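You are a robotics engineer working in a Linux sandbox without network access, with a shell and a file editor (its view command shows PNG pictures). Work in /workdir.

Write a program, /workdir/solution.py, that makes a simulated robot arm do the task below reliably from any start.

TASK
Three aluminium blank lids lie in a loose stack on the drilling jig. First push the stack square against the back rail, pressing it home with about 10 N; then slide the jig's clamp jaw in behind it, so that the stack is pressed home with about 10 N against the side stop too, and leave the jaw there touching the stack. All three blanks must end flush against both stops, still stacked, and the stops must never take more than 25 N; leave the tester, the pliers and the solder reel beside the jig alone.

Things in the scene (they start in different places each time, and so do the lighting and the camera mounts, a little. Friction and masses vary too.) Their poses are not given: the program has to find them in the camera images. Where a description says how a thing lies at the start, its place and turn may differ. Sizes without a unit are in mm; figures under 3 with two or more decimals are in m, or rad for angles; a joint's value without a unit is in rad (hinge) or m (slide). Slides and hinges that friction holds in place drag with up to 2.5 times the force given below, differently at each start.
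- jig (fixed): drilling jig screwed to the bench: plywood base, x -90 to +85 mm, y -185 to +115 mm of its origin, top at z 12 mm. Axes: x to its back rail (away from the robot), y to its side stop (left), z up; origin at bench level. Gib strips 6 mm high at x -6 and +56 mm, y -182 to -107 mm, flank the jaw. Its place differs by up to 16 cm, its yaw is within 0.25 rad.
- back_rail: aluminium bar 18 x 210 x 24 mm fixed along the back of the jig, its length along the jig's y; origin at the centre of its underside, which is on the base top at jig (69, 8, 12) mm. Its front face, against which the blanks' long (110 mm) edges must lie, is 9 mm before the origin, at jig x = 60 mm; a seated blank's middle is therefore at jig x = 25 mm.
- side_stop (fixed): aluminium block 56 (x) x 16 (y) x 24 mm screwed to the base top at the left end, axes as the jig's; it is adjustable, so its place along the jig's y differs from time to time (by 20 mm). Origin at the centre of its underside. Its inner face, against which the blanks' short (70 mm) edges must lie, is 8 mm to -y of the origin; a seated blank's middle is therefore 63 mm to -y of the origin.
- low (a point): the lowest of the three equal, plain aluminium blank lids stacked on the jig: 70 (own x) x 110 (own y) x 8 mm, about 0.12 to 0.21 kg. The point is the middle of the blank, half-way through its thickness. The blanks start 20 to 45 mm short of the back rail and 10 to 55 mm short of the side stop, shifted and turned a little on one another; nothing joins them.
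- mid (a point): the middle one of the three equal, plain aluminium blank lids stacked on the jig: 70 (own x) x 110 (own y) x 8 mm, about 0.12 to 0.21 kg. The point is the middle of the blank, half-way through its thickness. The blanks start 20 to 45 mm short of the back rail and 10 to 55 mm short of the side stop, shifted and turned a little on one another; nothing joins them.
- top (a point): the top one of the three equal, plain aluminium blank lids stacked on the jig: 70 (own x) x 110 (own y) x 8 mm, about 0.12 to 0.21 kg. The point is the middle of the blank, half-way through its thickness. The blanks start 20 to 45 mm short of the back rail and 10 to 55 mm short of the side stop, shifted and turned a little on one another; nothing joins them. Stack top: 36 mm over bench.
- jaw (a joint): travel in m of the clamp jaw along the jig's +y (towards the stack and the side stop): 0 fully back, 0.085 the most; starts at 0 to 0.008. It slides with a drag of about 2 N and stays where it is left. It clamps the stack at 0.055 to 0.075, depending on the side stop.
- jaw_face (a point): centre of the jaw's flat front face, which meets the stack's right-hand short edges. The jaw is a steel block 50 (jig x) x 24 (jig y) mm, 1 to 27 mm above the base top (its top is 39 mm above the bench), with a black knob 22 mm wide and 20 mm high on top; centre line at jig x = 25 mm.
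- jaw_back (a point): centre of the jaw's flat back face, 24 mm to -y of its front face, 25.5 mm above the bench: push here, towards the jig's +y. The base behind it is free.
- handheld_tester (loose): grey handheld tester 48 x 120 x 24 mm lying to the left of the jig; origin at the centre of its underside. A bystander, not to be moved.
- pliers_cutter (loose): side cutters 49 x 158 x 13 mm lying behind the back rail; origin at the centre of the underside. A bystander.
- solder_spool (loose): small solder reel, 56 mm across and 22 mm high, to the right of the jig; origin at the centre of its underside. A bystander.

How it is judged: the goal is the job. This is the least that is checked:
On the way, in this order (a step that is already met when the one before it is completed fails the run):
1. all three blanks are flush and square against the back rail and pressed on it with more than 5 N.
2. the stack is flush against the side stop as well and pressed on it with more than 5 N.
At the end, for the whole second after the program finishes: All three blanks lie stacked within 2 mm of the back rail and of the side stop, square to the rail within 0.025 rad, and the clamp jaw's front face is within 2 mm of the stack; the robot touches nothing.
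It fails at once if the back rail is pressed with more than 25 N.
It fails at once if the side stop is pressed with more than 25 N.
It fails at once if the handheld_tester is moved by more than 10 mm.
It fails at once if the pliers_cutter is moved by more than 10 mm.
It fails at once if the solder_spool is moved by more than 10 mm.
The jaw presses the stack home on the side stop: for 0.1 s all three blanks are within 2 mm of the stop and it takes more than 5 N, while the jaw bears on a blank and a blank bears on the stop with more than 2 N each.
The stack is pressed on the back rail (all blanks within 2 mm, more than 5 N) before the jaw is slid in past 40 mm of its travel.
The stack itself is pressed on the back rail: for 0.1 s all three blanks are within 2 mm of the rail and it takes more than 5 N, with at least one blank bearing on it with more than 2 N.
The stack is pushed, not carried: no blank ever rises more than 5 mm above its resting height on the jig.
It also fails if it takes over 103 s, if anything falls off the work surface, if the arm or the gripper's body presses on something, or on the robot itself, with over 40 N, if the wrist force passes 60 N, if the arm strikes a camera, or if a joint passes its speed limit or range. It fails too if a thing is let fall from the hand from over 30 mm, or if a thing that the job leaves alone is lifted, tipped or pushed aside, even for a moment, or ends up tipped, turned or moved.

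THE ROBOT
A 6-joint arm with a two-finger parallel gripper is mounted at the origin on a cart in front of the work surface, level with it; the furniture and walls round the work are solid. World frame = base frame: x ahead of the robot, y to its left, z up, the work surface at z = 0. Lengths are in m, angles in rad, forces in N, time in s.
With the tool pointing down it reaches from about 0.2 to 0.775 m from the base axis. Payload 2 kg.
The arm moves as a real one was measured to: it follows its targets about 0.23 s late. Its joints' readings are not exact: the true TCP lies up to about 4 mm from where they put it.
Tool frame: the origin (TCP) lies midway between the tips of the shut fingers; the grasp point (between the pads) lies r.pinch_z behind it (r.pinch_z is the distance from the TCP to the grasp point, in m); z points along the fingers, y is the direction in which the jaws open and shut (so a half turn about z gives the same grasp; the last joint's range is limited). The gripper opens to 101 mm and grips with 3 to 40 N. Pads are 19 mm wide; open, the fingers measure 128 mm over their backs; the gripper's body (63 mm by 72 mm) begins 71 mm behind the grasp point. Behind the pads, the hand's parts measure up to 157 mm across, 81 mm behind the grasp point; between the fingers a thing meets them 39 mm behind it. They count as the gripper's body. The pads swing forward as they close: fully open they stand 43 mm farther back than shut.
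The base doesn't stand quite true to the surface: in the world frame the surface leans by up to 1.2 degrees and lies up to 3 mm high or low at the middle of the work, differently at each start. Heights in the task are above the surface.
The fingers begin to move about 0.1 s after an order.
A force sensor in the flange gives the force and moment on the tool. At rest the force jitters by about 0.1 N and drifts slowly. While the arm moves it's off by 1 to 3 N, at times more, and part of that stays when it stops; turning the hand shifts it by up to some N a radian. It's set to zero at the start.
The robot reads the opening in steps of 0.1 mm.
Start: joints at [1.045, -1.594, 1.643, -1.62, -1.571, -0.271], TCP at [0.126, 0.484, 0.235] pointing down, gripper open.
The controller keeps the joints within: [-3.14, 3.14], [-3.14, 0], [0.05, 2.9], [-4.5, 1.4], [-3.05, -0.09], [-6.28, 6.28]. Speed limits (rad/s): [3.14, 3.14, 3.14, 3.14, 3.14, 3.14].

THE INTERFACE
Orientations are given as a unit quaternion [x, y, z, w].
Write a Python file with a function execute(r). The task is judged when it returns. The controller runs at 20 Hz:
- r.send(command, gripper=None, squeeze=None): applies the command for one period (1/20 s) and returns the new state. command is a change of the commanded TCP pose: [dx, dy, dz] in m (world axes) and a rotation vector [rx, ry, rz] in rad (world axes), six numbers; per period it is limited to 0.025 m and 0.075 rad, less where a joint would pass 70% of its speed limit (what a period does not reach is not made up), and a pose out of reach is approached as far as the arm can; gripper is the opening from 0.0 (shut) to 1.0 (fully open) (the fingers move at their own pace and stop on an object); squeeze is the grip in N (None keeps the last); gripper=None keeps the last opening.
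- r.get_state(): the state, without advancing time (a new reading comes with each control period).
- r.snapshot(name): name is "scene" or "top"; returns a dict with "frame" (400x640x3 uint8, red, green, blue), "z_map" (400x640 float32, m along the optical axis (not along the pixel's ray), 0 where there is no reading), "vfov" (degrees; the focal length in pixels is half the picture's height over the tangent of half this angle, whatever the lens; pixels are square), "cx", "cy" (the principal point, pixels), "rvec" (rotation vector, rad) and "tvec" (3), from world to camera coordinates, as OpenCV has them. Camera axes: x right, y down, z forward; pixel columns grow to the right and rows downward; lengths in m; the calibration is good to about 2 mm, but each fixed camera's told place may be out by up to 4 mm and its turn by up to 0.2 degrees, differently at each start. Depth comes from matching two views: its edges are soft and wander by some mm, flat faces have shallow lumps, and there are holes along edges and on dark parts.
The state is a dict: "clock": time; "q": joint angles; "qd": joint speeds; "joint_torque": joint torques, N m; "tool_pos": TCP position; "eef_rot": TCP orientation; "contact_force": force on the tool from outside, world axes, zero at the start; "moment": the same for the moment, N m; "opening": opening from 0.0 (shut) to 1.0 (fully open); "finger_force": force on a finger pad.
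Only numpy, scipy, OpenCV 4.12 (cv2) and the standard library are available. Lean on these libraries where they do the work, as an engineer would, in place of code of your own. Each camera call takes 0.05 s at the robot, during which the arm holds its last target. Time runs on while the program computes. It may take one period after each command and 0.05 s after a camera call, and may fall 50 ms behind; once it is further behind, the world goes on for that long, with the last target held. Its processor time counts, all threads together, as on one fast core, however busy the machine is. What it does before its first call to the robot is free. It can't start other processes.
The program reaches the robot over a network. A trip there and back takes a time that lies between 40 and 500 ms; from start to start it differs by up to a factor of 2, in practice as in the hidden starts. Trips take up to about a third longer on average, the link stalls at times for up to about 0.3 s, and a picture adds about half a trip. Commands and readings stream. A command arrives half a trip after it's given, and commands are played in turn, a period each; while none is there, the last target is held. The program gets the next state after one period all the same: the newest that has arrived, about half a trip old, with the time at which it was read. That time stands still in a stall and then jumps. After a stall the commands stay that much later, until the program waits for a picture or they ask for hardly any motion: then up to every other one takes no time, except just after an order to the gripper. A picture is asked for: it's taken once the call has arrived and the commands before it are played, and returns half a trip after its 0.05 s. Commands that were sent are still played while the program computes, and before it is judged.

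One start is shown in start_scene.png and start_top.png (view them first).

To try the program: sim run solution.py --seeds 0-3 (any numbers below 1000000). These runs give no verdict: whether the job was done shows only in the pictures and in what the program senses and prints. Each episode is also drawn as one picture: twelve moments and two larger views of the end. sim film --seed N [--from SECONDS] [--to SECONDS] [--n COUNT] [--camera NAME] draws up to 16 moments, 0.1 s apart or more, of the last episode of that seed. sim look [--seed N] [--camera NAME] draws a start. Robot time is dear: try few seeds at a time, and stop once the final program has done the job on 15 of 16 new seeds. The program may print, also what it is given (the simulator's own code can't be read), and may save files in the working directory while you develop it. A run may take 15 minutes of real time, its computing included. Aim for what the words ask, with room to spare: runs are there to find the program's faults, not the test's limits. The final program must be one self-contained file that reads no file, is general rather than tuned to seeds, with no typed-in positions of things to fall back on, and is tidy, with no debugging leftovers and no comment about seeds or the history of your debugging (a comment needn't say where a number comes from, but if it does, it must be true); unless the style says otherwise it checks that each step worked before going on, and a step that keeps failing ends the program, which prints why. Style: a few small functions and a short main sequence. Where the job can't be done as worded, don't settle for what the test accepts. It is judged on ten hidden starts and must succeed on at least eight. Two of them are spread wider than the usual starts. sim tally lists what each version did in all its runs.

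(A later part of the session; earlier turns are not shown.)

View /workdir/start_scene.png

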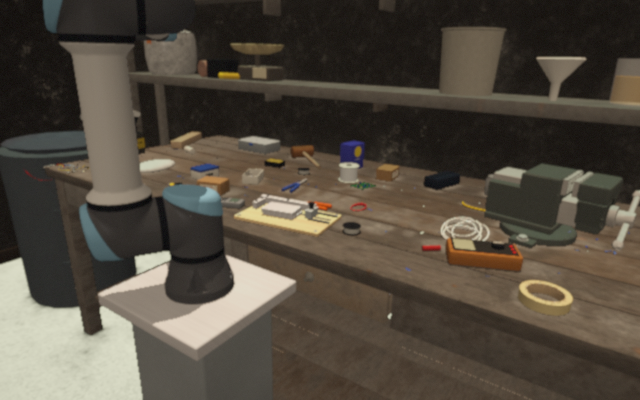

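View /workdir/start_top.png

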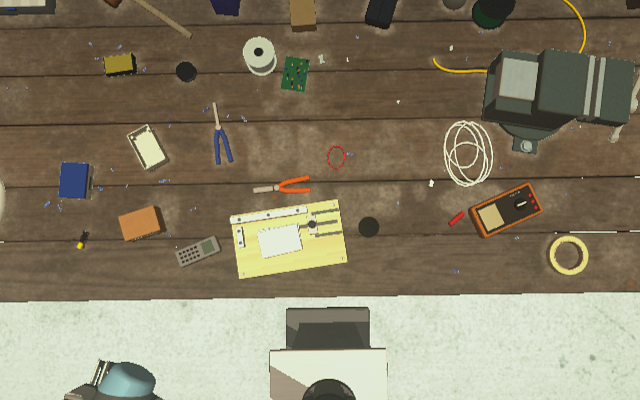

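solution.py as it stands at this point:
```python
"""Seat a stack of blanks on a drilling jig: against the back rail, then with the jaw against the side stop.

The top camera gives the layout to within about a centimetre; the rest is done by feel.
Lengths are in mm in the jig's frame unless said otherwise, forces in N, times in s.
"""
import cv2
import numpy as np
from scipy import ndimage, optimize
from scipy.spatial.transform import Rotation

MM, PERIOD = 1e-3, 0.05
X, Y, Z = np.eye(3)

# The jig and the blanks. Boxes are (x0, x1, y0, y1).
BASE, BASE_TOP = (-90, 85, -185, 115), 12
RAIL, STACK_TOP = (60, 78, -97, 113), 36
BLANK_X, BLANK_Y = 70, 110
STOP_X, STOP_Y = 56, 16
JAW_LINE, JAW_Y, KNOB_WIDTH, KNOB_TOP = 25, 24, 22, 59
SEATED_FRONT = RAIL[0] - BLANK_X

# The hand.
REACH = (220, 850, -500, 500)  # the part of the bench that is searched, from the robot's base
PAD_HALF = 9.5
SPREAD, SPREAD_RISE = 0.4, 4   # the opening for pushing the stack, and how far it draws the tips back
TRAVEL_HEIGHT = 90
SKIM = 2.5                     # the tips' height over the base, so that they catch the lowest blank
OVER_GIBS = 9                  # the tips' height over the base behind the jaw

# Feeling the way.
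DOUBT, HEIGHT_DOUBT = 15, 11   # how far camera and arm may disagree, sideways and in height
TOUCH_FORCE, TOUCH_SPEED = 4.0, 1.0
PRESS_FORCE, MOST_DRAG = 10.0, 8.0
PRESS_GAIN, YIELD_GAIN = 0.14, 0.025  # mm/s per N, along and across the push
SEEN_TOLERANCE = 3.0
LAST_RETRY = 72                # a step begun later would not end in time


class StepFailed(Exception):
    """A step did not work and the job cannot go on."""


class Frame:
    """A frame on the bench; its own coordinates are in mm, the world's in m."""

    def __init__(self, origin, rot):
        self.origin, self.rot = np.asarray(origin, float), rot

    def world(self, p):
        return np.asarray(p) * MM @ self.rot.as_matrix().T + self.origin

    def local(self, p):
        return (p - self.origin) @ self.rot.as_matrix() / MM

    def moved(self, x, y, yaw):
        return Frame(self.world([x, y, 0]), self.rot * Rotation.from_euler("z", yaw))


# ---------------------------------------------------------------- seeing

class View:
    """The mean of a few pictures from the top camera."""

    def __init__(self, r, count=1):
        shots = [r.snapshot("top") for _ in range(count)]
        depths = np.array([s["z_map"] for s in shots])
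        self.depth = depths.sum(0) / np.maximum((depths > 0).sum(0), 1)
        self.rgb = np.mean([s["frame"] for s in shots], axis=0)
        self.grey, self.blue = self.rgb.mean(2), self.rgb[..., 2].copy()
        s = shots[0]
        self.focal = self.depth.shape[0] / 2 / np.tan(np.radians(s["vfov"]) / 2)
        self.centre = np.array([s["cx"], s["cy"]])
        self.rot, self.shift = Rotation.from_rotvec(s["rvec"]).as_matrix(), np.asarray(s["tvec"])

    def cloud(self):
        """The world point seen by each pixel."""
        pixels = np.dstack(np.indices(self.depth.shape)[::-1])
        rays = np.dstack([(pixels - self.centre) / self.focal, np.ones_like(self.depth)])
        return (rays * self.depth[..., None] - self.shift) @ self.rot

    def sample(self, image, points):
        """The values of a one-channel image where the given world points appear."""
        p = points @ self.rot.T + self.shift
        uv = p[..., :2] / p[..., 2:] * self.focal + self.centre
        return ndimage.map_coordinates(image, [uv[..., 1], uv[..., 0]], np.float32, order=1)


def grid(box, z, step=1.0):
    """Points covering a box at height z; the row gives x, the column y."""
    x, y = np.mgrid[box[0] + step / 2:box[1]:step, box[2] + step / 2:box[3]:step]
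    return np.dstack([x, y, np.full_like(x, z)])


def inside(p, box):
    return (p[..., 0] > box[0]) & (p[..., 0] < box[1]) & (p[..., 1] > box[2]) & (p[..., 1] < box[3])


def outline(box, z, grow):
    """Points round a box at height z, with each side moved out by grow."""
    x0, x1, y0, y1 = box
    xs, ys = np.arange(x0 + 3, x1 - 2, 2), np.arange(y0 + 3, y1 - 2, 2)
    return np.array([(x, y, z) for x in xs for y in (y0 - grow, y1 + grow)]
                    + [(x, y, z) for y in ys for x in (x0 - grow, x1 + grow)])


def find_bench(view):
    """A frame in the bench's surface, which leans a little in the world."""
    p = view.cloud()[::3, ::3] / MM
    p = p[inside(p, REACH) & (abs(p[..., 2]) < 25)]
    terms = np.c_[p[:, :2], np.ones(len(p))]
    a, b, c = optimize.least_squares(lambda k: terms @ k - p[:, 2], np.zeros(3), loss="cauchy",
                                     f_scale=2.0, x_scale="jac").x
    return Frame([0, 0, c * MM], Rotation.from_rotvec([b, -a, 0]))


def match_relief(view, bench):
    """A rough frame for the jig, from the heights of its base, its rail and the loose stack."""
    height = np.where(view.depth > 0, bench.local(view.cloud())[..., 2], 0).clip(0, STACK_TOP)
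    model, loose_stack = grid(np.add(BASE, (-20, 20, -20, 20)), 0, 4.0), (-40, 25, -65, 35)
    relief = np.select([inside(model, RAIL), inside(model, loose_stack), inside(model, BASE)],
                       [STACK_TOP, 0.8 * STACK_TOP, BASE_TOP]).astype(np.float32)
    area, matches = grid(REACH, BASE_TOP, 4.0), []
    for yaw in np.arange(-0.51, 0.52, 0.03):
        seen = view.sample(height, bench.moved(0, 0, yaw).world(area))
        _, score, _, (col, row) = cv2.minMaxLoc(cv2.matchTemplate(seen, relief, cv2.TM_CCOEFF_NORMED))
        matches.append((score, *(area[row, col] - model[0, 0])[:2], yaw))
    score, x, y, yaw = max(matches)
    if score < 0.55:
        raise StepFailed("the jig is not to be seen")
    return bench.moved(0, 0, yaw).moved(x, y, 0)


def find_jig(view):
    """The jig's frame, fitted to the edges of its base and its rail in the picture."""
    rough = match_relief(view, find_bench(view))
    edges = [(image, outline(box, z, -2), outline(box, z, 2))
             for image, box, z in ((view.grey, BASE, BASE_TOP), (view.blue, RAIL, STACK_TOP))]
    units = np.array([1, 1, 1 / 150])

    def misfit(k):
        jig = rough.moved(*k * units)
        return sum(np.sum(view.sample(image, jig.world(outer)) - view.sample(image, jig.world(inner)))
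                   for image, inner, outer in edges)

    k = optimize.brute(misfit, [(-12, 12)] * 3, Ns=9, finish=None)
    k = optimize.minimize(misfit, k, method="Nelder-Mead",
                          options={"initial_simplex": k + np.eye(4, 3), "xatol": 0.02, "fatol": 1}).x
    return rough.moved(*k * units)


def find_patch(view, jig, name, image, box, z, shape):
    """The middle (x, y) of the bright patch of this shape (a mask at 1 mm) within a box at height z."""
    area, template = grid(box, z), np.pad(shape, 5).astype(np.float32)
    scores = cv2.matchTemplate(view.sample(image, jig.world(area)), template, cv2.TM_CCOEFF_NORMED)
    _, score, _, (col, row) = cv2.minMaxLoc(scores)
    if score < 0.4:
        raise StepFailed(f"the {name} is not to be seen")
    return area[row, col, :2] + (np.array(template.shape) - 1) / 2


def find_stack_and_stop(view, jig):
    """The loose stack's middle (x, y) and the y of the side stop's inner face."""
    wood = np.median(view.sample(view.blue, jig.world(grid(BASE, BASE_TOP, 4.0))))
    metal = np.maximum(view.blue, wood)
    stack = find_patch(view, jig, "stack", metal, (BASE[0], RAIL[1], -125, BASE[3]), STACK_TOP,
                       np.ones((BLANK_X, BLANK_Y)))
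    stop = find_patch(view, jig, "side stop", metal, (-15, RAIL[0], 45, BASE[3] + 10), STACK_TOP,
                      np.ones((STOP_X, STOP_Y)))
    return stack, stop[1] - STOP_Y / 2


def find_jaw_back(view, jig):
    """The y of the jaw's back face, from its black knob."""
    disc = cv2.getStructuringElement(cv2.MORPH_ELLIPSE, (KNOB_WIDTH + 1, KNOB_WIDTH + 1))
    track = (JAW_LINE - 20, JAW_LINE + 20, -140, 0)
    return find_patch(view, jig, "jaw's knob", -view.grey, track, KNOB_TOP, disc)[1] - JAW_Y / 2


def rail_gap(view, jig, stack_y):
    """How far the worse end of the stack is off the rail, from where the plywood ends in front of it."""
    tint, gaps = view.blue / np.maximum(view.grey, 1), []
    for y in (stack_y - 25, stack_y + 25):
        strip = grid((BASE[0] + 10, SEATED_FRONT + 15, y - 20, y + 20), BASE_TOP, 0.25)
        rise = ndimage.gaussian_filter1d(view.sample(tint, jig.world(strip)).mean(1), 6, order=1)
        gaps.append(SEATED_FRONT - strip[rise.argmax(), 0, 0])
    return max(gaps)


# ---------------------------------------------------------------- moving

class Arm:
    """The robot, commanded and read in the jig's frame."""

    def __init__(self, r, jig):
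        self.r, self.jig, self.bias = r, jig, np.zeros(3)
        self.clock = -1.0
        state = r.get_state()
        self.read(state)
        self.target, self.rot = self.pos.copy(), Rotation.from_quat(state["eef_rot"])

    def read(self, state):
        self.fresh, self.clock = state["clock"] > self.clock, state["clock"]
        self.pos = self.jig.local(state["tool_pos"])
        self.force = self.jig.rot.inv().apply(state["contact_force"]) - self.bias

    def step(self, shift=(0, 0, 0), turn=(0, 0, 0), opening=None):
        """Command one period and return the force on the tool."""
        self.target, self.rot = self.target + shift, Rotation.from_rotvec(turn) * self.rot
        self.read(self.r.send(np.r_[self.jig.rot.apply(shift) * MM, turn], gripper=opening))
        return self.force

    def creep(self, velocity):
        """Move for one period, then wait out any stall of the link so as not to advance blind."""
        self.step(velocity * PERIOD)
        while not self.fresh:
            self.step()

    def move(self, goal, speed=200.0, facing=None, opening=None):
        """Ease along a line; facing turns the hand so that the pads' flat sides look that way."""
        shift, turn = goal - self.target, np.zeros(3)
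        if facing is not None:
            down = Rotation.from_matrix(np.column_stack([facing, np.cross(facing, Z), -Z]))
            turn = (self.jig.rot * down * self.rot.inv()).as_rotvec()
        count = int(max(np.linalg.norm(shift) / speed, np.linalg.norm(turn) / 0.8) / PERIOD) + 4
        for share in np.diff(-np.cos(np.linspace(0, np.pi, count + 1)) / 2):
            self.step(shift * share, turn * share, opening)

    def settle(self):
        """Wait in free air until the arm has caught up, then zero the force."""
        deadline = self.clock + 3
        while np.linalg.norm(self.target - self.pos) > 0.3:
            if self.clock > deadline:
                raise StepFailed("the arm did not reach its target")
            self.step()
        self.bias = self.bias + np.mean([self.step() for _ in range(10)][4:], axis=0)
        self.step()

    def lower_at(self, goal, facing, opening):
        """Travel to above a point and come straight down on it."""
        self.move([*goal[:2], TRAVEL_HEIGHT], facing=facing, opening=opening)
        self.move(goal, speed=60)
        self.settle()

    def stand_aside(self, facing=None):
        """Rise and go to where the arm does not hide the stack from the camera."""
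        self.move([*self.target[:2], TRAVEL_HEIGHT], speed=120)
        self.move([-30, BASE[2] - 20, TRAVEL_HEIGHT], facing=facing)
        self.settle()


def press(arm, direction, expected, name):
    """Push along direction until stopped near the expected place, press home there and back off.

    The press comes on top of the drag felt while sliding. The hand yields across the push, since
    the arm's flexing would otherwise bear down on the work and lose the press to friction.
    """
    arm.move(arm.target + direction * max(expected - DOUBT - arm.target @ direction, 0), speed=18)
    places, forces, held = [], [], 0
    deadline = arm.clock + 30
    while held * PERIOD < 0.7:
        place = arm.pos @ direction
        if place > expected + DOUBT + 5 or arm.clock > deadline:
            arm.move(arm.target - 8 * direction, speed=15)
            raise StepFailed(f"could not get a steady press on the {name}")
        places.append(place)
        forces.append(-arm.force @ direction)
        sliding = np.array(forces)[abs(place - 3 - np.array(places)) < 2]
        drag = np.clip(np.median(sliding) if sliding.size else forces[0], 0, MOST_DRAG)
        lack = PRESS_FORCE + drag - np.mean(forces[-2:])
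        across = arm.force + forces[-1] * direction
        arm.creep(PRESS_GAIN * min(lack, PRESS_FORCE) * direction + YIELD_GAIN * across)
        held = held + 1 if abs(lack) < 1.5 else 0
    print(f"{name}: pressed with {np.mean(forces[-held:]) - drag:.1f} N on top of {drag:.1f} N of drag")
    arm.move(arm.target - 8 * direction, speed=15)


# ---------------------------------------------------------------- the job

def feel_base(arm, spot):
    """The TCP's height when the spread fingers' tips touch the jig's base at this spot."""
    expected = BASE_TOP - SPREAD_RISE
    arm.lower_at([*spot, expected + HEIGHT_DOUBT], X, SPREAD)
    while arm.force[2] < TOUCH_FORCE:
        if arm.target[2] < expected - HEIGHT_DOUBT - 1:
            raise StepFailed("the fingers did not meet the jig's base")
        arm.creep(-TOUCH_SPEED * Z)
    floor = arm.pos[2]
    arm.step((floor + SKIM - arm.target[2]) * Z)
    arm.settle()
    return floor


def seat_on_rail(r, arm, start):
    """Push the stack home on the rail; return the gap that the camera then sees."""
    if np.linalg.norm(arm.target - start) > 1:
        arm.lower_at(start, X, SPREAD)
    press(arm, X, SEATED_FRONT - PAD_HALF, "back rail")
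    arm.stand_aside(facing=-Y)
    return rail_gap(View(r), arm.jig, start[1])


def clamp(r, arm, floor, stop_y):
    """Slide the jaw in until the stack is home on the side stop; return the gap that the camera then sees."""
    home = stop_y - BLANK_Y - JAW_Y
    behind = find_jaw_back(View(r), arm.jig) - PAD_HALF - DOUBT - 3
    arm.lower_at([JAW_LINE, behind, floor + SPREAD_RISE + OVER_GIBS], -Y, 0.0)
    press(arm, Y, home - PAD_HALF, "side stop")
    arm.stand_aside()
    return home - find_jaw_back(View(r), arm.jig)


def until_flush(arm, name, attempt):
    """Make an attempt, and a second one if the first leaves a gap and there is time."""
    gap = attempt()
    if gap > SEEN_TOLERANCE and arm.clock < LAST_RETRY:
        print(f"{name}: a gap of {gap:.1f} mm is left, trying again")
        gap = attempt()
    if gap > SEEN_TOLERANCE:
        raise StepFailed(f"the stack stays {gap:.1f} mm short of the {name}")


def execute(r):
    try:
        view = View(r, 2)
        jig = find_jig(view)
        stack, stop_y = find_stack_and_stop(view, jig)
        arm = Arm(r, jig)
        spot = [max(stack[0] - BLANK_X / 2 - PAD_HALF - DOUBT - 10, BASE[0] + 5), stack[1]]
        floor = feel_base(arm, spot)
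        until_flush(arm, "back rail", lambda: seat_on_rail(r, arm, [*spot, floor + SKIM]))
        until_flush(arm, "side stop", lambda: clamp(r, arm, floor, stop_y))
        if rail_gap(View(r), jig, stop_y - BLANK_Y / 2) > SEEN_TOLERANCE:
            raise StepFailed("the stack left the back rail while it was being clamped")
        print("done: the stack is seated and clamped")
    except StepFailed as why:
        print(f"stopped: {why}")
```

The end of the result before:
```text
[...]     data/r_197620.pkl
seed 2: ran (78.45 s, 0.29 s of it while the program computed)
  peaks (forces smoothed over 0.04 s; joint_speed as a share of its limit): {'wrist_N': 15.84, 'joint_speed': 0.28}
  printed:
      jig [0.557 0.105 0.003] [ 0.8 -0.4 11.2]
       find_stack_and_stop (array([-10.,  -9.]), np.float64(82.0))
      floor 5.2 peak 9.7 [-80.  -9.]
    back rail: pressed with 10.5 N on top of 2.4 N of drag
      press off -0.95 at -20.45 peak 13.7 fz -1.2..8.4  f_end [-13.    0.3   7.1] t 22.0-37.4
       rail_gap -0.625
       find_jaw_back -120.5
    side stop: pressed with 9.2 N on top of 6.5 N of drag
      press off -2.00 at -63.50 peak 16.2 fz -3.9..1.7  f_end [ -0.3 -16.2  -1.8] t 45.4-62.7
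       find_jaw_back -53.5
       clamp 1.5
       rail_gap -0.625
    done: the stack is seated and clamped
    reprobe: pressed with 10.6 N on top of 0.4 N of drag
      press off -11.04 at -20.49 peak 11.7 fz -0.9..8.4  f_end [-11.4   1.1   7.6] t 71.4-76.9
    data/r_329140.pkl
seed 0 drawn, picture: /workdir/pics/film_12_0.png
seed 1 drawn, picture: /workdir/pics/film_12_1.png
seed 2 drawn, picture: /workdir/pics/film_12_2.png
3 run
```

```bash
cd /workdir; cat > p2.py <<'E'
import pickle,numpy as np,sys
L,S,E=pickle.load(open(sys.argv[1],'rb'))
for e in E[2:4]:
    l=L[e[1]:e[2]]
    for x in np.r_[l[:-110:20],l[-110::4]]: print(' '.join('%7.2f'%v for v in x))
    print()
E
python3 p2.py data/r_271256.pkl
```

View /workdir/pics/film_12_0.png

```text
  19.33  -73.46   -8.00   10.50  -73.50   -7.99   10.50   -0.26    0.04   -0.43   -0.19   -0.20   -0.08
  20.33  -57.24   -8.00   10.50  -65.99   -8.00   10.51   -0.18   -0.03    0.02   -0.18   -0.18   -0.06
  21.33  -36.05   -8.00   10.50  -42.36   -7.99   10.45   -1.38    0.44    0.80   -0.18    0.29   -0.05
  22.33  -33.54   -7.99   10.52  -34.24   -7.98   10.44   -1.77    0.49    0.74   -0.19    0.30   -0.05
  23.33  -32.15   -7.99   10.53  -32.86   -7.97   10.45   -1.82    0.37    0.44   -0.19    0.27   -0.05
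  24.33  -30.75   -7.98   10.54  -31.47   -7.97   10.44   -1.42   -0.18    0.27   -0.19    0.25   -0.05
  25.33  -29.36   -7.98   10.54  -30.08   -7.97   10.44   -1.93    0.15   -0.03   -0.19    0.26   -0.04
  26.33  -27.96   -7.98   10.55  -28.69   -7.97   10.44   -1.54   -0.05    0.27   -0.19    0.25   -0.05
  27.33  -26.79   -7.98   10.55  -27.44   -7.97   10.44   -1.92    0.04   -0.06   -0.21    0.31   -0.04
  28.33  -25.42   -7.98   10.55  -26.18   -7.97   10.44   -1.89    0.17    0.02   -0.20    0.31   -0.05
  29.33  -24.02   -7.98   10.55  -24.80   -7.97   10.44   -1.84   -0.12    0.25   -0.20    0.28   -0.05
  29.68  -23.54   -7.98   10.55  -24.33   -7.97   10.44   -2.07    0.07   -0.09   -0.20    0.37   -0.04
  29.88  -23.26   -7.98   10.56  -24.08   -7.97   10.43   -2.27    0.07    0.21   -0.22    0.46   -0.05
  30.08  -22.99   -7.98   10.56  -23.80   -7.97   10.43   -2.11    0.05    0.17   -0.20    0.43   -0.04
  30.15  -22.79   -7.98   10.56  -23.72   -7.96   10.43   -2.41   -0.16    0.48   -0.20    0.43   -0.04
  30.48  -22.66   -7.98   10.56  -23.32   -7.97   10.43   -2.11    0.21    0.36   -0.21    0.42   -0.05
  30.68  -22.38   -7.98   10.56  -23.13   -7.97   10.42   -2.22    0.04    0.53   -0.21    0.43   -0.05
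  30.88  -22.11   -7.98   10.56  -22.91   -7.97   10.43   -2.22    0.16    0.65   -0.20    0.42   -0.05
  31.08  -21.84   -7.98   10.56  -22.65   -7.97   10.43   -2.11   -0.00    0.36   -0.20    0.43   -0.05
  31.28  -21.56   -7.98   10.57  -22.38   -7.96   10.43   -2.12    0.32    0.37   -0.20    0.41   -0.05
  31.48  -21.29   -7.98   10.57  -22.11   -7.96   10.43   -2.13    0.23    0.52   -0.20    0.44   -0.04
  31.68  -21.01   -7.98   10.57  -21.83   -7.97   10.43   -2.17    0.16    0.44   -0.20    0.43   -0.06
  31.88  -20.73   -7.97   10.57  -21.56   -7.96   10.43   -2.06    0.20    0.17   -0.20    0.42   -0.05
  32.08  -20.45   -7.97   10.57  -21.29   -7.96   10.43   -1.95    0.26    0.15   -0.20    0.42   -0.05
  32.28  -20.17   -7.97   10.58  -21.01   -7.96   10.43   -1.75    0.22    0.21   -0.21    0.42   -0.05
  32.48  -19.89   -7.97   10.58  -20.73   -7.96   10.43   -2.20    0.31    0.33   -0.20    0.41   -0.03
  32.68  -19.61   -7.97   10.58  -20.45   -7.96   10.43   -2.07   -0.17    0.41   -0.20    0.41   -0.05
  32.88  -19.33   -7.97   10.58  -20.17   -7.96   10.43   -1.94   -0.08    0.37   -0.20    0.43   -0.04
  33.08  -19.06   -7.97   10.58  -19.91   -7.97   10.43   -2.28   -0.11    0.58   -0.23    0.47   -0.04
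  33.28  -18.80   -7.97   10.59  -19.78   -7.97   10.41   -5.03   -0.24    2.55   -0.29    1.24   -0.04
  33.48  -18.62   -7.97   10.60  -19.73   -7.97   10.41   -7.90   -0.11    4.94   -0.34    2.15   -0.04
  33.68  -18.52   -7.98   10.63  -19.69   -7.97   10.41  -10.48   -0.55    6.87   -0.39    2.97   -0.05
  33.88  -18.49   -7.98   10.67  -19.66   -7.96   10.41  -12.31   -0.90    8.01   -0.43    3.48   -0.05
  34.08  -18.50   -7.98   10.71  -19.64   -7.96   10.42  -12.59   -0.65    8.46   -0.45    3.72   -0.06
  34.28  -18.53   -7.99   10.75  -19.64   -7.97   10.42  -13.04   -0.66    8.33   -0.45    3.70   -0.05
  34.48  -18.64   -7.99   10.78  -19.65   -7.97   10.42  -12.31   -0.64    7.21   -0.45    3.56   -0.05
  34.68  -20.81   -7.99   10.78  -19.65   -7.97   10.44  -11.59   -1.01    6.39   -0.43    3.37   -0.03
  34.88  -24.28   -7.99   10.78  -19.76   -7.99   10.46   -5.03   -0.15    0.41   -0.32    1.23   -0.03
  35.08  -26.44   -7.99   10.78  -21.09   -8.01   10.78    0.52   -0.33    0.04   -0.17   -0.20   -0.06

  42.89   25.00 -151.98   21.00   25.00 -152.00   21.00    0.14    0.05    0.20   -0.38   -0.02   -0.08
  43.89   25.00 -141.96   21.00   25.00 -147.65   21.00   -0.47   -0.11    0.01   -0.39   -0.02   -0.09
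  44.89   25.00 -118.46   21.00   24.99 -128.98   21.02    0.09   -4.68   -0.28   -1.85    0.05   -0.07
  45.89   25.00  -92.71   21.00   24.93 -102.67   21.01   -1.11   -5.24   -0.35   -1.84    0.31   -0.07
  46.89   25.00  -77.02   21.00   24.88  -82.16   21.01   -1.90   -5.61    0.93   -2.24    0.53   -0.05
  47.89   24.97  -74.66   21.01   24.86  -76.05   21.00   -1.41   -5.77    0.53   -2.23    0.54   -0.04
  48.89   24.93  -73.27   21.02   24.84  -74.64   21.00   -1.27   -5.89    0.12   -2.20    0.40   -0.05
  49.89   24.90  -71.87   21.03   24.83  -73.24   21.00   -1.02   -5.74    0.23   -2.21    0.30   -0.06
  50.89   24.88  -70.61   21.02   24.81  -71.84   21.00   -1.13   -5.92   -0.39   -2.20    0.24   -0.05
  51.89   24.85  -69.21   21.02   24.81  -70.59   21.00   -0.98   -5.74   -0.16   -2.21    0.22   -0.06
  52.89   24.84  -67.84   21.00   24.80  -69.22   21.01   -0.73   -5.98   -0.26   -2.22    0.22   -0.06
  53.89   24.82  -66.46   20.99   24.80  -67.85   21.00   -0.69   -6.11    0.02   -2.23    0.22   -0.07
  54.89   24.80  -65.07   20.99   24.78  -66.46   20.99   -0.65   -5.86   -0.04   -2.22    0.17   -0.06
  55.84   24.78  -63.74   20.99   24.77  -65.14   20.99   -0.46   -5.72   -0.03   -2.22    0.15   -0.06
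  56.04   24.78  -63.46   20.99   24.77  -64.85   21.00   -0.41   -5.90   -0.14   -2.21    0.15   -0.07
  56.24   24.77  -63.19   20.99   24.77  -64.58   20.99   -0.75   -6.11   -0.38   -2.23    0.14   -0.06
  56.44   24.77  -62.91   20.98   24.77  -64.30   21.00   -0.66   -5.82   -0.23   -2.22    0.14   -0.06
  56.64   24.77  -62.63   20.98   24.77  -64.02   21.00   -0.15   -5.75   -0.23   -2.22    0.13   -0.05
  56.84   24.77  -62.35   20.98   24.77  -63.75   21.00   -0.57   -6.14   -0.12   -2.23    0.11   -0.07
  57.04   24.76  -62.07   20.98   24.76  -63.47   20.99   -0.96   -5.95   -0.26   -2.21    0.12   -0.07
  57.24   24.76  -61.80   20.98   24.76  -63.19   21.00   -0.81   -6.08   -0.12   -2.21    0.13   -0.07
  57.44   24.75  -61.52   20.98   24.77  -62.91   20.99   -0.70   -5.78    0.20   -2.22    0.12   -0.06
  57.64   24.75  -61.24   20.98   24.76  -62.63   21.00   -0.31   -5.73    0.15   -2.22    0.10   -0.07
  57.84   24.75  -60.96   20.98   24.76  -62.36   20.99   -0.53   -6.08   -0.19   -2.23    0.10   -0.07
  58.04   24.75  -60.69   20.98   24.76  -62.08   21.00   -0.37   -5.90   -0.04   -2.21    0.09   -0.06
  58.24   24.74  -60.41   20.98   24.76  -61.80   21.00   -0.55   -6.25   -0.24   -2.28    0.08   -0.07
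  58.44   24.74  -60.14   20.98   24.76  -61.68   21.00   -0.54   -7.26    0.05   -2.64    0.11   -0.05
  58.64   24.74  -59.90   20.98   24.76  -61.62   21.01   -0.62   -8.73   -0.37   -3.12    0.15   -0.05
  58.84   24.73  -59.71   20.98   24.76  -61.58   21.01   -0.93   -9.90   -0.36   -3.58    0.18   -0.05
  59.04   24.73  -59.55   20.98   24.76  -61.54   21.01   -0.93  -11.23    0.09   -3.99    0.20   -0.04
  59.24   24.72  -59.43   20.98   24.75  -61.51   21.02   -0.93  -12.15   -0.04   -4.31    0.23   -0.04
  59.44   24.72  -59.33   20.98   24.75  -61.49   21.02   -1.07  -13.19    0.02   -4.57    0.26   -0.04
  59.64   24.71  -59.26   20.98   24.76  -61.46   21.03   -0.92  -13.82   -0.36   -4.78    0.26   -0.03
  59.84   24.71  -59.20   20.98   24.75  -61.45   21.03   -1.09  -14.23   -0.02   -4.94    0.24   -0.03
  60.04   24.70  -59.16   20.97   24.75  -61.43   21.02   -0.99  -14.47   -0.31   -5.08    0.24   -0.04
  60.24   24.70  -59.12   20.97   24.75  -61.42   21.03   -1.02  -14.96   -0.35   -5.17    0.24   -0.03
  60.44   24.69  -59.09   20.97   24.75  -61.42   21.03   -0.98  -15.14   -0.18   -5.25    0.24   -0.03
  60.64   24.69  -59.18   20.97   24.75  -61.41   21.03   -0.91  -15.57   -0.31   -5.31    0.23   -0.03
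  60.84   24.69  -61.34   20.97   24.75  -61.41   21.03   -0.63  -15.45    0.03   -5.36    0.23   -0.03
  61.04   24.69  -64.81   20.97   24.75  -61.62   21.02   -0.54  -12.04   -0.32   -4.18    0.10   -0.04
  61.24   24.69  -66.98   20.97   24.72  -62.11   20.98    0.25    0.15   -0.51   -0.34   -0.05   -0.10
```

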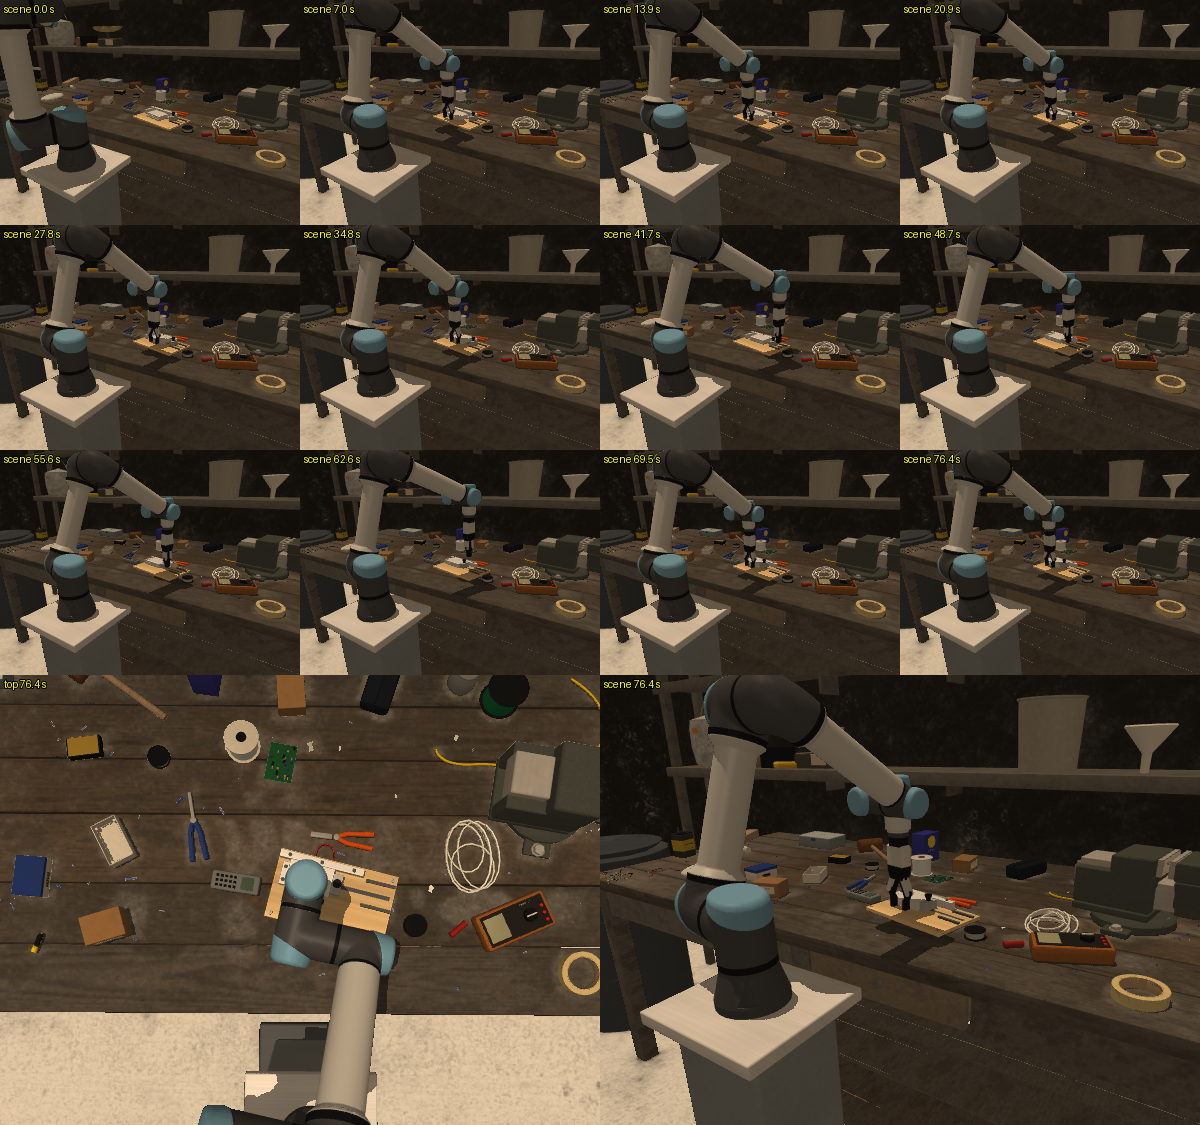

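```bash
cd /workdir; cat > p3.py <<'E'
import pickle,sys
from solution import *
class R:
    def __init__(s,d): s.d=d
    def snapshot(s,n): return s.d
ims=[]
for f in sys.argv[2:]:
    L,S,E=pickle.load(open(f,'rb')); j=Frame(E[0][0],Rotation.from_quat(E[0][1])); sp=E[1][1]
    for k in eval(sys.argv[1]):
        v=View(R(S[k])); g=grid((-100,100,-200,130),36,.7); im=np.dstack([v.sample(v.rgb[...,c],j.world(g)) for c in (2,1,0)]).astype('u1')
        jw=find_jaw_back(v,j)
        for b in ((-10,60,sp-110,sp),(0,50,jw,jw+24)):
            for x in b[:2]:
                for y in b[2:]: cv2.circle(im,(int((y+200)/.7),int((x+100)/.7)),1,(0,0,255),-1)
        ims.append(im[::-1,::-1])
while len(ims)%3: ims.append(ims[0]*0)
cv2.imwrite('a.png',np.vstack([np.hstack(ims[i:i+3]) for i in range(0,len(ims),3)]))
E
python3 p3.py 0,2,-1 data/r_*.pkl
python3 - <<'E'
import pickle,numpy as np,glob
for f in glob.glob('/workdir/data/r_*.pkl'):
    L,S,E=pickle.load(open(f,'rb')); e=E[-1]; l=L[e[1]:e[2]]; m=l[:,11]-l[:10,11].mean(); k=np.argmax(m>.12); print('reprobe: first touch to home',l[:,4].max()-l[k,4])
E
```

View /workdir/a.png

```text
reprobe: first touch to home 0.1654447254324367
reprobe: first touch to home 0.23576435752584146
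reprobe: first touch to home 0.24582709294823246
```

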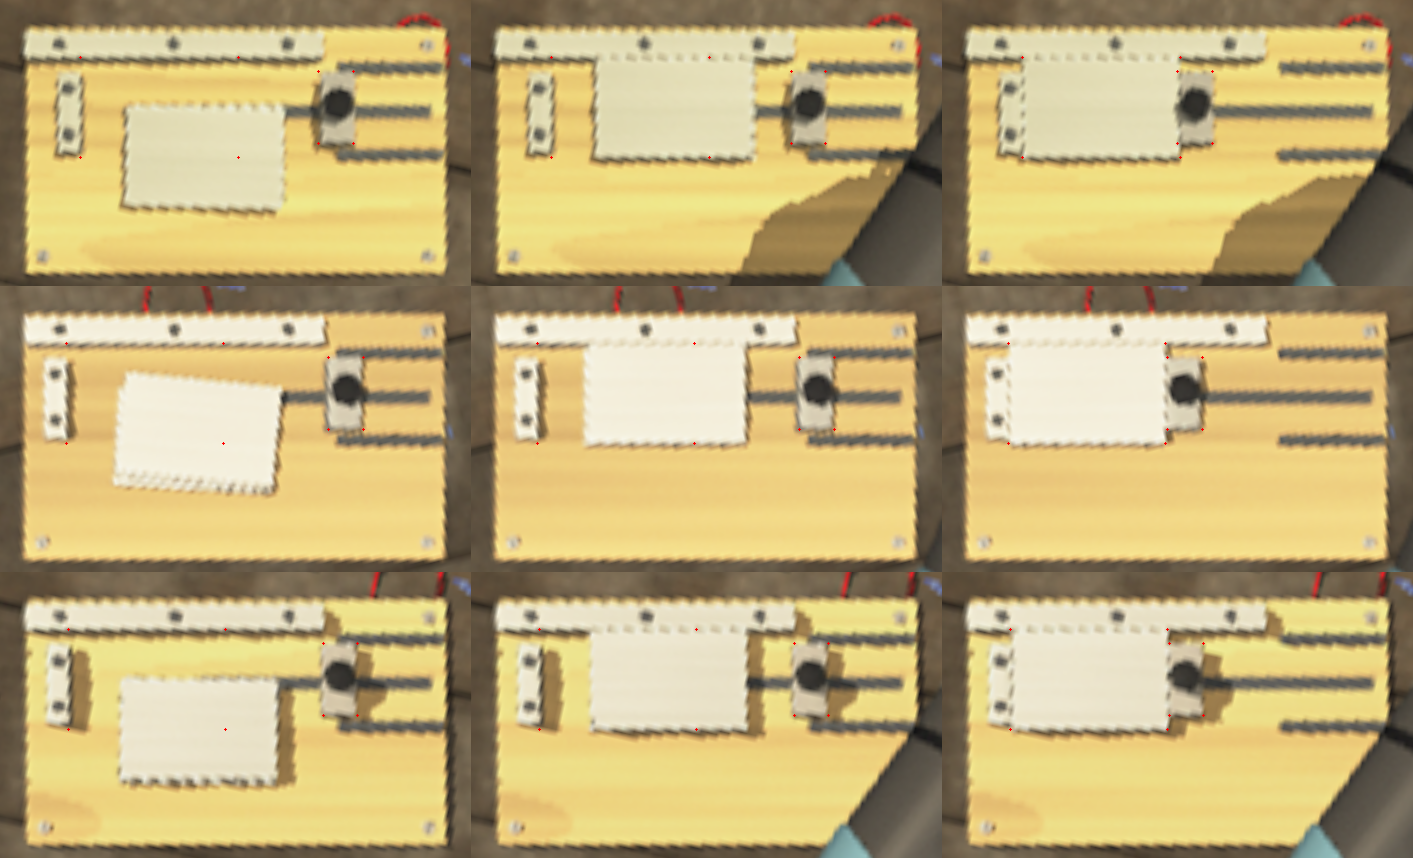

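```bash
cd /workdir; python3 - <<'E'
s=open('solution.py').read()
def rep(a,b):
    global s
    assert s.count(a)==1,a
    s=s.replace(a,b)
rep("4.0, 1.0\n","4.0, 1.4\n")
rep("PRESS_FORCE, MOST_DRAG = 10.0, 8.0","PRESS_FORCE, PRESS_TIME, MOST_DRAG = 10.0, 2.2, 8.0")
rep("0.14, 0.025","0.14, 0.035")
rep("LAST_RETRY = 72                # a step begun later would not end in time","LAST_RETRY, LAST_PRESS = 72, 95  # latest times that still let the hand get clear within the time allowed")
rep("    deadline = arm.clock + 30\n    while held * PERIOD < 0.7:","    while held * PERIOD < PRESS_TIME:")
rep("+ 5 or arm.clock > deadline","+ 5 or arm.clock > LAST_PRESS")
rep("BASE[2] - 20, TRAVEL","BASE[2] - 45, TRAVEL")
rep("BASE[0] + 10, SEATED","BASE[0] + 20, SEATED")
rep("held = held + 1 if abs(lack) < 1.5 else 0","held = held + 1 if abs(lack) < 2 else 0")
rep('''    print(f"{name}: pressed with {np.mean(forces[-held:]) - drag:.1f} N on top of {drag:.1f} N of drag")''',
'''    print(f"{name}: pressed with {np.mean(forces[-held:]) - drag:.1f} N on top of {drag:.1f} N of drag, "
          f"peak {max(forces):.1f} N in all, {place - expected:+.1f} mm from where the camera put it")''')
rep('''short of the {name}")\n''','''short of the {name}")\n    print(f"{name}: flush, with a gap of {gap:+.1f} mm by the camera")\n''')
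open('solution.py','w').write(s)
E
rm data/r_*; (cat solution.py; echo REPROBE=True; cat hook.py) > dev.py; sim run dev.py --seeds 4-7
```

```text
seed 4: ran (83.75 s, 0.23 s of it while the program computed)
  peaks (forces smoothed over 0.04 s; joint_speed as a share of its limit): {'wrist_N': 16.78, 'joint_speed': 0.26}
  printed:
      jig [0.488 0.072 0.003] [-0.1  0.9  5.3]
       find_stack_and_stop (array([-12., -10.]), np.float64(68.0))
      floor 8.5 peak 15.7 [-82. -10.]
    back rail: pressed with 9.3 N on top of 2.1 N of drag, peak 13.7 N in all, +6.2 mm from where the camera put it
      press off 6.21 at -13.29 peak 13.7 fz -2.0..9.5  f_end [-11.4  -0.4   1.4] t 15.6-39.4
       rail_gap -0.125
    back rail: flush, with a gap of -0.1 mm by the camera
       find_jaw_back -117.5
    side stop: pressed with 9.6 N on top of 4.3 N of drag, peak 14.5 N in all, -2.1 mm from where the camera put it
      press off -2.14 at -77.64 peak 14.5 fz -2.6..2.4  f_end [ -0.8 -14.2  -0.7] t 47.5-64.7
       find_jaw_back -65.5
       clamp -0.5
    side stop: flush, with a gap of -0.5 mm by the camera
       rail_gap -0.125
    done: the stack is seated and clamped
    reprobe: pressed with 9.5 N on top of 0.6 N of drag, peak 12.6 N in all, -11.1 mm from where the camera put it
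      press off -11.12 at -13.41 peak 12.6 fz -2.3..9.4  f_end [-9.6 -0.3  1.3] t 73.4-82.2
    data/r_247045.pkl
seed 5: ran (85.31 s, 0.27 s of it while the program computed)
  peaks (forces smoothed over 0.04 s; joint_speed as a share of its limit): {'wrist_N': 16.21, 'joint_speed': 0.24}
  printed:
      jig [0.503 0.136 0.002] [ 1.   0.2 -6.2]
       find_stack_and_stop (array([-14.,  -3.]), np.float64(72.0))
      floor 6.8 peak 15.5 [-84.  -3.]
    back rail: pressed with 9.3 N on top of 1.6 N of drag, peak 12.9 N in all, +3.0 mm from where the camera put it
      press off 3.02 at -16.48 peak 12.9 fz -1.9..9.3  f_end [-10.9   0.1   1.6] t 16.6-38.4
       rail_gap -0.375
    back rail: flush, with a gap of -0.4 mm by the camera
       find_jaw_back -115.5
    side stop: pressed with 9.7 N on top of 6.5 N of drag, peak 16.9 N in all, +0.5 mm from where the camera put it
      press off 0.51 at -70.99 peak 16.9 fz -1.7..1.1  f_end [ -0.5 -16.4  -0.2] t 46.7-66.0
       find_jaw_back -60.5
       clamp -1.5
    side stop: flush, with a gap of -1.5 mm by the camera
       rail_gap -0.625
    done: the stack is seated and clamped
    reprobe: pressed with 9.4 N on top of 0.3 N of drag, peak 11.9 N in all, -11.1 mm from where the camera put it
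      press off -11.11 at -16.59 peak 11.9 fz -1.3..9.3  f_end [-9.9  0.   1.5] t 74.8-83.7
    data/r_242086.pkl
seed 6: ran (85.83 s, 0.26 s of it while the program computed)
  peaks (forces smoothed over 0.04 s; joint_speed as a share of its limit): {'wrist_N': 16.38, 'joint_speed': 0.27}
  printed:
      jig [0.583 0.013 0.007] [ 0.   0.7 -3.5]
       find_stack_and_stop (array([ -9., -12.]), np.float64(77.0))
      floor 3.0 peak 12.5 [-78. -12.]
    back rail: pressed with 9.6 N on top of 2.4 N of drag, peak 13.8 N in all, +1.8 mm from where the camera put it
      press off 1.81 at -17.69 peak 13.8 fz -2.7..8.0  f_end [-11.3  -0.1   2.7] t 20.2-38.9
       rail_gap -1.375
    back rail: flush, with a gap of -1.4 mm by the camera
       find_jaw_back -120.5
    side stop: pressed with 9.5 N on top of 6.6 N of drag, peak 16.8 N in all, +1.4 mm from where the camera put it
      press off 1.45 at -65.05 peak 16.8 fz -1.7..1.2  f_end [ -0.5 -16.6  -0.7] t 47.2-68.3
       find_jaw_back -56.5
       clamp -0.5
    side stop: flush, with a gap of -0.5 mm by the camera
       rail_gap -1.375
    done: the stack is seated and clamped
    reprobe: pressed with 9.6 N on top of 0.0 N of drag, peak 11.5 N in all, -11.0 mm from where the camera put it
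      press off -10.94 at -17.63 peak 11.5 fz -1.4..7.9  f_end [-8.9 -0.2  2.9] t 77.2-84.3
    data/r_49725.pkl
seed 7: ran (85.29 s, 0.28 s of it while the program computed)
  peaks (forces smoothed over 0.04 s; joint_speed as a share of its limit): {'wrist_N': 15.37, 'joint_speed': 0.26}
  printed:
      jig [0.588 0.104 0.009] [ 1.1 -0.6 -7.7]
       find_stack_and_stop (array([-2., -9.]), np.float64(82.0))
      floor 1.5 peak 12.1 [-72.  -9.]
    back rail: pressed with 9.4 N on top of 1.7 N of drag, peak 12.6 N in all, +1.5 mm from where the camera put it
      press off 1.53 at -17.97 peak 12.6 fz -2.1..7.6  f_end [-10.7  -0.2   2.6] t 20.9-39.0
       rail_gap -1.375
    back rail: flush, with a gap of -1.4 mm by the camera
       find_jaw_back -122.5
    side stop: pressed with 9.6 N on top of 5.8 N of drag, peak 16.2 N in all, -0.2 mm from where the camera put it
      press off -0.21 at -61.71 peak 16.2 fz -2.3..1.2  f_end [ -0.3 -15.5  -0. ] t 47.7-67.6
       find_jaw_back -52.5
       clamp 0.5
    side stop: flush, with a gap of +0.5 mm by the camera
       rail_gap -1.375
    done: the stack is seated and clamped
    reprobe: pressed with 9.5 N on top of 0.4 N of drag, peak 11.5 N in all, -11.0 mm from where the camera put it
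      press off -10.98 at -17.96 peak 11.5 fz -2.2..7.4  f_end [-9.2 -0.5  3.2] t 76.6-83.7
    data/r_21708.pkl
seed 4 drawn, picture: /workdir/pics/film_16_4.png
seed 5 drawn, picture: /workdir/pics/film_16_5.png
seed 6 drawn, picture: /workdir/pics/film_16_6.png
seed 7 drawn, picture: /workdir/pics/film_16_7.png
4 run
```

```bash
cd /workdir; sed -i 's/SPREAD_RISE = 0.4, 4 /SPREAD_RISE = 0.4, 5 /; s/expected - HEIGHT_DOUBT - 1:/expected - HEIGHT_DOUBT - 4:/' solution.py; grep -n "SPREAD_RISE =\|HEIGHT_DOUBT - " solution.py; sim run solution.py --seeds 100-107
```

```text
25:SPREAD, SPREAD_RISE = 0.4, 5   # the opening for pushing the stack, and how far it draws the tips back
284:        if arm.target[2] < expected - HEIGHT_DOUBT - 4:
seed 100: ran (70.89 s, 0.34 s of it while the program computed)
  peaks (forces smoothed over 0.04 s; joint_speed as a share of its limit): {'wrist_N': 16.07, 'joint_speed': 0.26}
  printed:
    back rail: pressed with 9.1 N on top of 1.2 N of drag, peak 11.7 N in all, +5.2 mm from where the camera put it
    back rail: flush, with a gap of -0.1 mm by the camera
    side stop: pressed with 9.6 N on top of 6.1 N of drag, peak 16.3 N in all, +4.1 mm from where the camera put it
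    side stop: flush, with a gap of +0.5 mm by the camera
    done: the stack is seated and clamped
seed 101: ran (10.13 s, 0.26 s of it while the program computed)
  peaks (forces smoothed over 0.04 s; joint_speed as a share of its limit): {'wrist_N': 25.41, 'joint_speed': 0.21}
  printed:
    stopped: the arm did not reach its target
seed 102: ran (61.6 s, 0.31 s of it while the program computed)
  peaks (forces smoothed over 0.04 s; joint_speed as a share of its limit): {'wrist_N': 14.64, 'joint_speed': 0.26}
  printed:
    back rail: pressed with 9.4 N on top of 1.7 N of drag, peak 12.8 N in all, -1.9 mm from where the camera put it
    back rail: flush, with a gap of +0.1 mm by the camera
    side stop: pressed with 9.6 N on top of 4.8 N of drag, peak 15.1 N in all, -3.9 mm from where the camera put it
    side stop: flush, with a gap of +0.5 mm by the camera
    done: the stack is seated and clamped
seed 103: ran (63.14 s, 0.32 s of it while the program computed)
  peaks (forces smoothed over 0.04 s; joint_speed as a share of its limit): {'wrist_N': 17.34, 'joint_speed': 0.27}
  printed:
    back rail: pressed with 9.4 N on top of 2.0 N of drag, peak 13.8 N in all, +2.4 mm from where the camera put it
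    back rail: flush, with a gap of -0.4 mm by the camera
    side stop: pressed with 9.4 N on top of 6.1 N of drag, peak 16.0 N in all, -9.4 mm from where the camera put it
    side stop: flush, with a gap of +0.5 mm by the camera
    done: the stack is seated and clamped
seed 104: ran (65.68 s, 0.28 s of it while the program computed)
  peaks (forces smoothed over 0.04 s; joint_speed as a share of its limit): {'wrist_N': 16.74, 'joint_speed': 0.3}
  printed:
    back rail: pressed with 9.4 N on top of 1.5 N of drag, peak 13.1 N in all, +6.0 mm from where the camera put it
    back rail: flush, with a gap of +0.4 mm by the camera
    side stop: pressed with 9.4 N on top of 4.0 N of drag, peak 14.0 N in all, -0.3 mm from where the camera put it
    side stop: flush, with a gap of -1.5 mm by the camera
    done: the stack is seated and clamped
seed 105: ran (58.03 s, 0.27 s of it while the program computed)
  peaks (forces smoothed over 0.04 s; joint_speed as a share of its limit): {'wrist_N': 16.17, 'joint_speed': 0.26}
  printed:
    back rail: pressed with 9.2 N on top of 1.8 N of drag, peak 12.7 N in all, -1.2 mm from where the camera put it
    back rail: flush, with a gap of +0.1 mm by the camera
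    side stop: pressed with 9.6 N on top of 6.8 N of drag, peak 17.0 N in all, -7.2 mm from where the camera put it
    side stop: flush, with a gap of +1.5 mm by the camera
    done: the stack is seated and clamped
seed 106: ran (70.8 s, 0.27 s of it while the program computed)
  peaks (forces smoothed over 0.04 s; joint_speed as a share of its limit): {'wrist_N': 15.35, 'joint_speed': 0.28}
  printed:
    back rail: pressed with 9.6 N on top of 2.7 N of drag, peak 14.0 N in all, +5.3 mm from where the camera put it
    back rail: flush, with a gap of -0.9 mm by the camera
    side stop: pressed with 9.3 N on top of 4.3 N of drag, peak 14.4 N in all, +2.1 mm from where the camera put it
    side stop: flush, with a gap of -0.5 mm by the camera
    done: the stack is seated and clamped
seed 107: ran (68.99 s, 0.27 s of it while the program computed)
  peaks (forces smoothed over 0.04 s; joint_speed as a share of its limit): {'wrist_N': 16.28, 'joint_speed': 0.27}
  printed:
    back rail: pressed with 9.4 N on top of 2.1 N of drag, peak 12.9 N in all, +1.7 mm from where the camera put it
    back rail: flush, with a gap of -1.4 mm by the camera
    side stop: pressed with 9.4 N on top of 6.5 N of drag, peak 16.6 N in all, +2.5 mm from where the camera put it
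    side stop: flush, with a gap of -0.5 mm by the camera
    done: the stack is seated and clamped
seed 100 drawn, picture: /workdir/pics/film_24_100.png
seed 101 drawn, picture: /workdir/pics/film_24_101.png
seed 102 drawn, picture: /workdir/pics/film_24_102.png
seed 103 drawn, picture: /workdir/pics/film_24_103.png
seed 104 drawn, picture: /workdir/pics/film_24_104.png
seed 105 drawn, picture: /workdir/pics/film_24_105.png
seed 106 drawn, picture: /workdir/pics/film_24_106.png
seed 107 drawn, picture: /workdir/pics/film_24_107.png
8 run
```

```bash
cd /workdir; rm data/r_*; (cat solution.py; echo REPROBE=False; cat hook.py) > dev.py; sim run dev.py --seeds 101; python3 p3.py 0,1 data/r_*; python3 - <<'E'
import pickle,numpy as np,glob
L,S,E=pickle.load(open(glob.glob('/workdir/data/r_*.pkl')[0],'rb'))
for x in L[::4]: print(' '.join('%7.2f'%v for v in x))
E
```

View /workdir/a.png

```text
seed 101: ran (10.13 s, 0.26 s of it while the program computed)
  peaks (forces smoothed over 0.04 s; joint_speed as a share of its limit): {'wrist_N': 25.41, 'joint_speed': 0.21}
  printed:
      jig [ 0.599  0.083 -0.013] [-0.6 -1.2  2.6]
       find_stack_and_stop (array([ -1., -17.]), np.float64(84.0))
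    stopped: the arm did not reach its target
    data/r_55365.pkl
seed 101 drawn, picture: /workdir/pics/film_25_101.png
1 run
   1.02 -449.02  418.63  262.28 -449.25  418.89  262.39    0.06    0.22   -0.07    0.00   -0.00   -0.01
   1.22 -443.58  412.36  259.80 -449.25  418.89  262.39   -0.13   -0.22    0.07    0.00   -0.00   -0.00
   1.42 -431.07  397.97  254.11 -448.85  418.44  262.21   -0.26    0.28   -0.42    0.01    0.02    0.00
   1.62 -411.98  376.00  245.43 -444.70  413.69  260.31   -0.27    0.17    1.33    0.02    0.03    0.04
   1.82 -387.05  347.31  234.08 -434.15  401.75  255.60    0.25    0.87    1.00    0.02    0.03    0.02
   2.02 -357.23  312.99  220.51 -416.95  382.31  247.93   -1.21    0.62    1.34    0.03    0.02    0.02
   2.22 -323.68  274.37  205.23 -393.67  355.98  237.51   -0.67   -0.11    0.47    0.02    0.02    0.04
   2.42 -287.66  232.92  188.84 -365.21  323.74  224.69    0.65   -0.21    0.69    0.01    0.03   -0.00
   2.62 -250.58  190.25  171.96 -332.72  286.86  209.99    1.65   -0.20    0.78   -0.00    0.04    0.01
   2.82 -213.86  147.99  155.25 -297.49  246.73  193.96   -0.28    1.33    0.45    0.01    0.03    0.02
   3.02 -178.91  107.76  139.34 -260.89  204.86  177.28    1.26   -1.45    0.20   -0.02    0.05   -0.01
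   3.22 -147.06   71.12  124.85 -224.27  162.77  160.68    0.02   -1.63    0.26   -0.02    0.04    0.02
   3.42 -119.56   39.46  112.33 -189.12  122.04  144.65    1.89   -0.02   -0.97   -0.02    0.03    0.01
   3.62  -97.44   14.01  102.26 -156.67   84.24  129.86    2.03   -0.90    0.52   -0.01    0.03    0.01
   3.82  -81.57   -4.26   95.04 -128.18   50.90  116.79    2.15   -0.24    0.87   -0.01    0.02    0.00
   3.97  -72.55  -14.64   90.93 -110.05   29.61  108.43    0.74    0.85   -0.12   -0.02    0.03    0.03
   4.22  -70.50  -17.00   89.76  -87.36    2.86   97.85    3.18   -0.72   -0.12   -0.05    0.00    0.02
   4.42  -70.50  -17.00   84.08  -79.09   -6.98   93.95    3.17   -0.47    0.17    0.02    0.08    0.02
   4.62  -70.50  -17.00   72.00  -73.18  -13.88   91.23    3.65   -1.04    0.20    0.01    0.06    0.04
   4.82  -70.50  -17.00   56.09  -71.00  -16.39   88.89    3.03   -0.26    0.16    0.01    0.06    0.03
   5.02  -70.50  -17.00   39.74  -70.54  -16.89   82.22    2.70   -1.17    0.35    0.02    0.07    0.03
   5.22  -70.50  -17.00   26.42  -70.40  -17.00   70.17    2.49   -1.16   -0.54    0.02    0.07    0.02
   5.42  -70.50  -17.00   18.97  -70.36  -17.02   54.82    3.84   -1.15    0.06    0.02    0.08    0.04
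   5.62  -70.50  -17.00   18.00  -70.40  -17.02   39.29    2.98   -0.48   -0.16    0.03    0.08    0.03
   5.82  -70.50  -17.00   18.00  -70.46  -17.01   26.95    3.19   -0.29    0.16    0.03    0.07    0.03
   6.02  -70.50  -17.00   18.00  -70.54  -17.00   20.21    2.36   -0.73    0.30    0.01    0.06    0.03
   6.22  -70.50  -17.00   18.00  -70.46  -17.01   18.91   -5.85   -0.92   17.63    0.38    2.86    0.19
   6.42  -70.50  -17.00   18.00  -70.44  -17.01   18.86   -8.23   -0.89   21.59    0.45    3.67    0.19
   6.62  -70.50  -17.00   18.00  -70.43  -17.02   18.86   -8.54   -0.60   22.75    0.46    3.82    0.17
   6.82  -70.50  -17.00   18.00  -70.43  -17.01   18.86   -8.81   -0.64   23.05    0.47    3.85    0.17
   7.02  -70.50  -17.00   18.00  -70.43  -17.01   18.86   -8.61   -0.87   22.70    0.48    3.86    0.17
   7.22  -70.50  -17.00   18.00  -70.43  -17.01   18.86   -8.87   -0.69   22.81    0.47    3.85    0.17
   7.42  -70.50  -17.00   18.00  -70.44  -17.01   18.86   -8.84   -0.82   22.73    0.46    3.86    0.18
   7.62  -70.50  -17.00   18.00  -70.43  -17.01   18.86   -9.01   -0.68   23.06    0.47    3.86    0.17
   7.82  -70.50  -17.00   18.00  -70.43  -17.01   18.86   -8.68   -0.47   22.82    0.47    3.85    0.18
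   8.02  -70.50  -17.00   18.00  -70.43  -17.01   18.86   -8.88   -0.68   22.58    0.46    3.84    0.18
   8.22  -70.50  -17.00   18.00  -70.43  -17.01   18.86   -8.71   -0.87   22.87    0.46    3.87    0.18
   8.42  -70.50  -17.00   18.00  -70.43  -17.01   18.86   -8.88   -0.52   23.01    0.48    3.85    0.17
```

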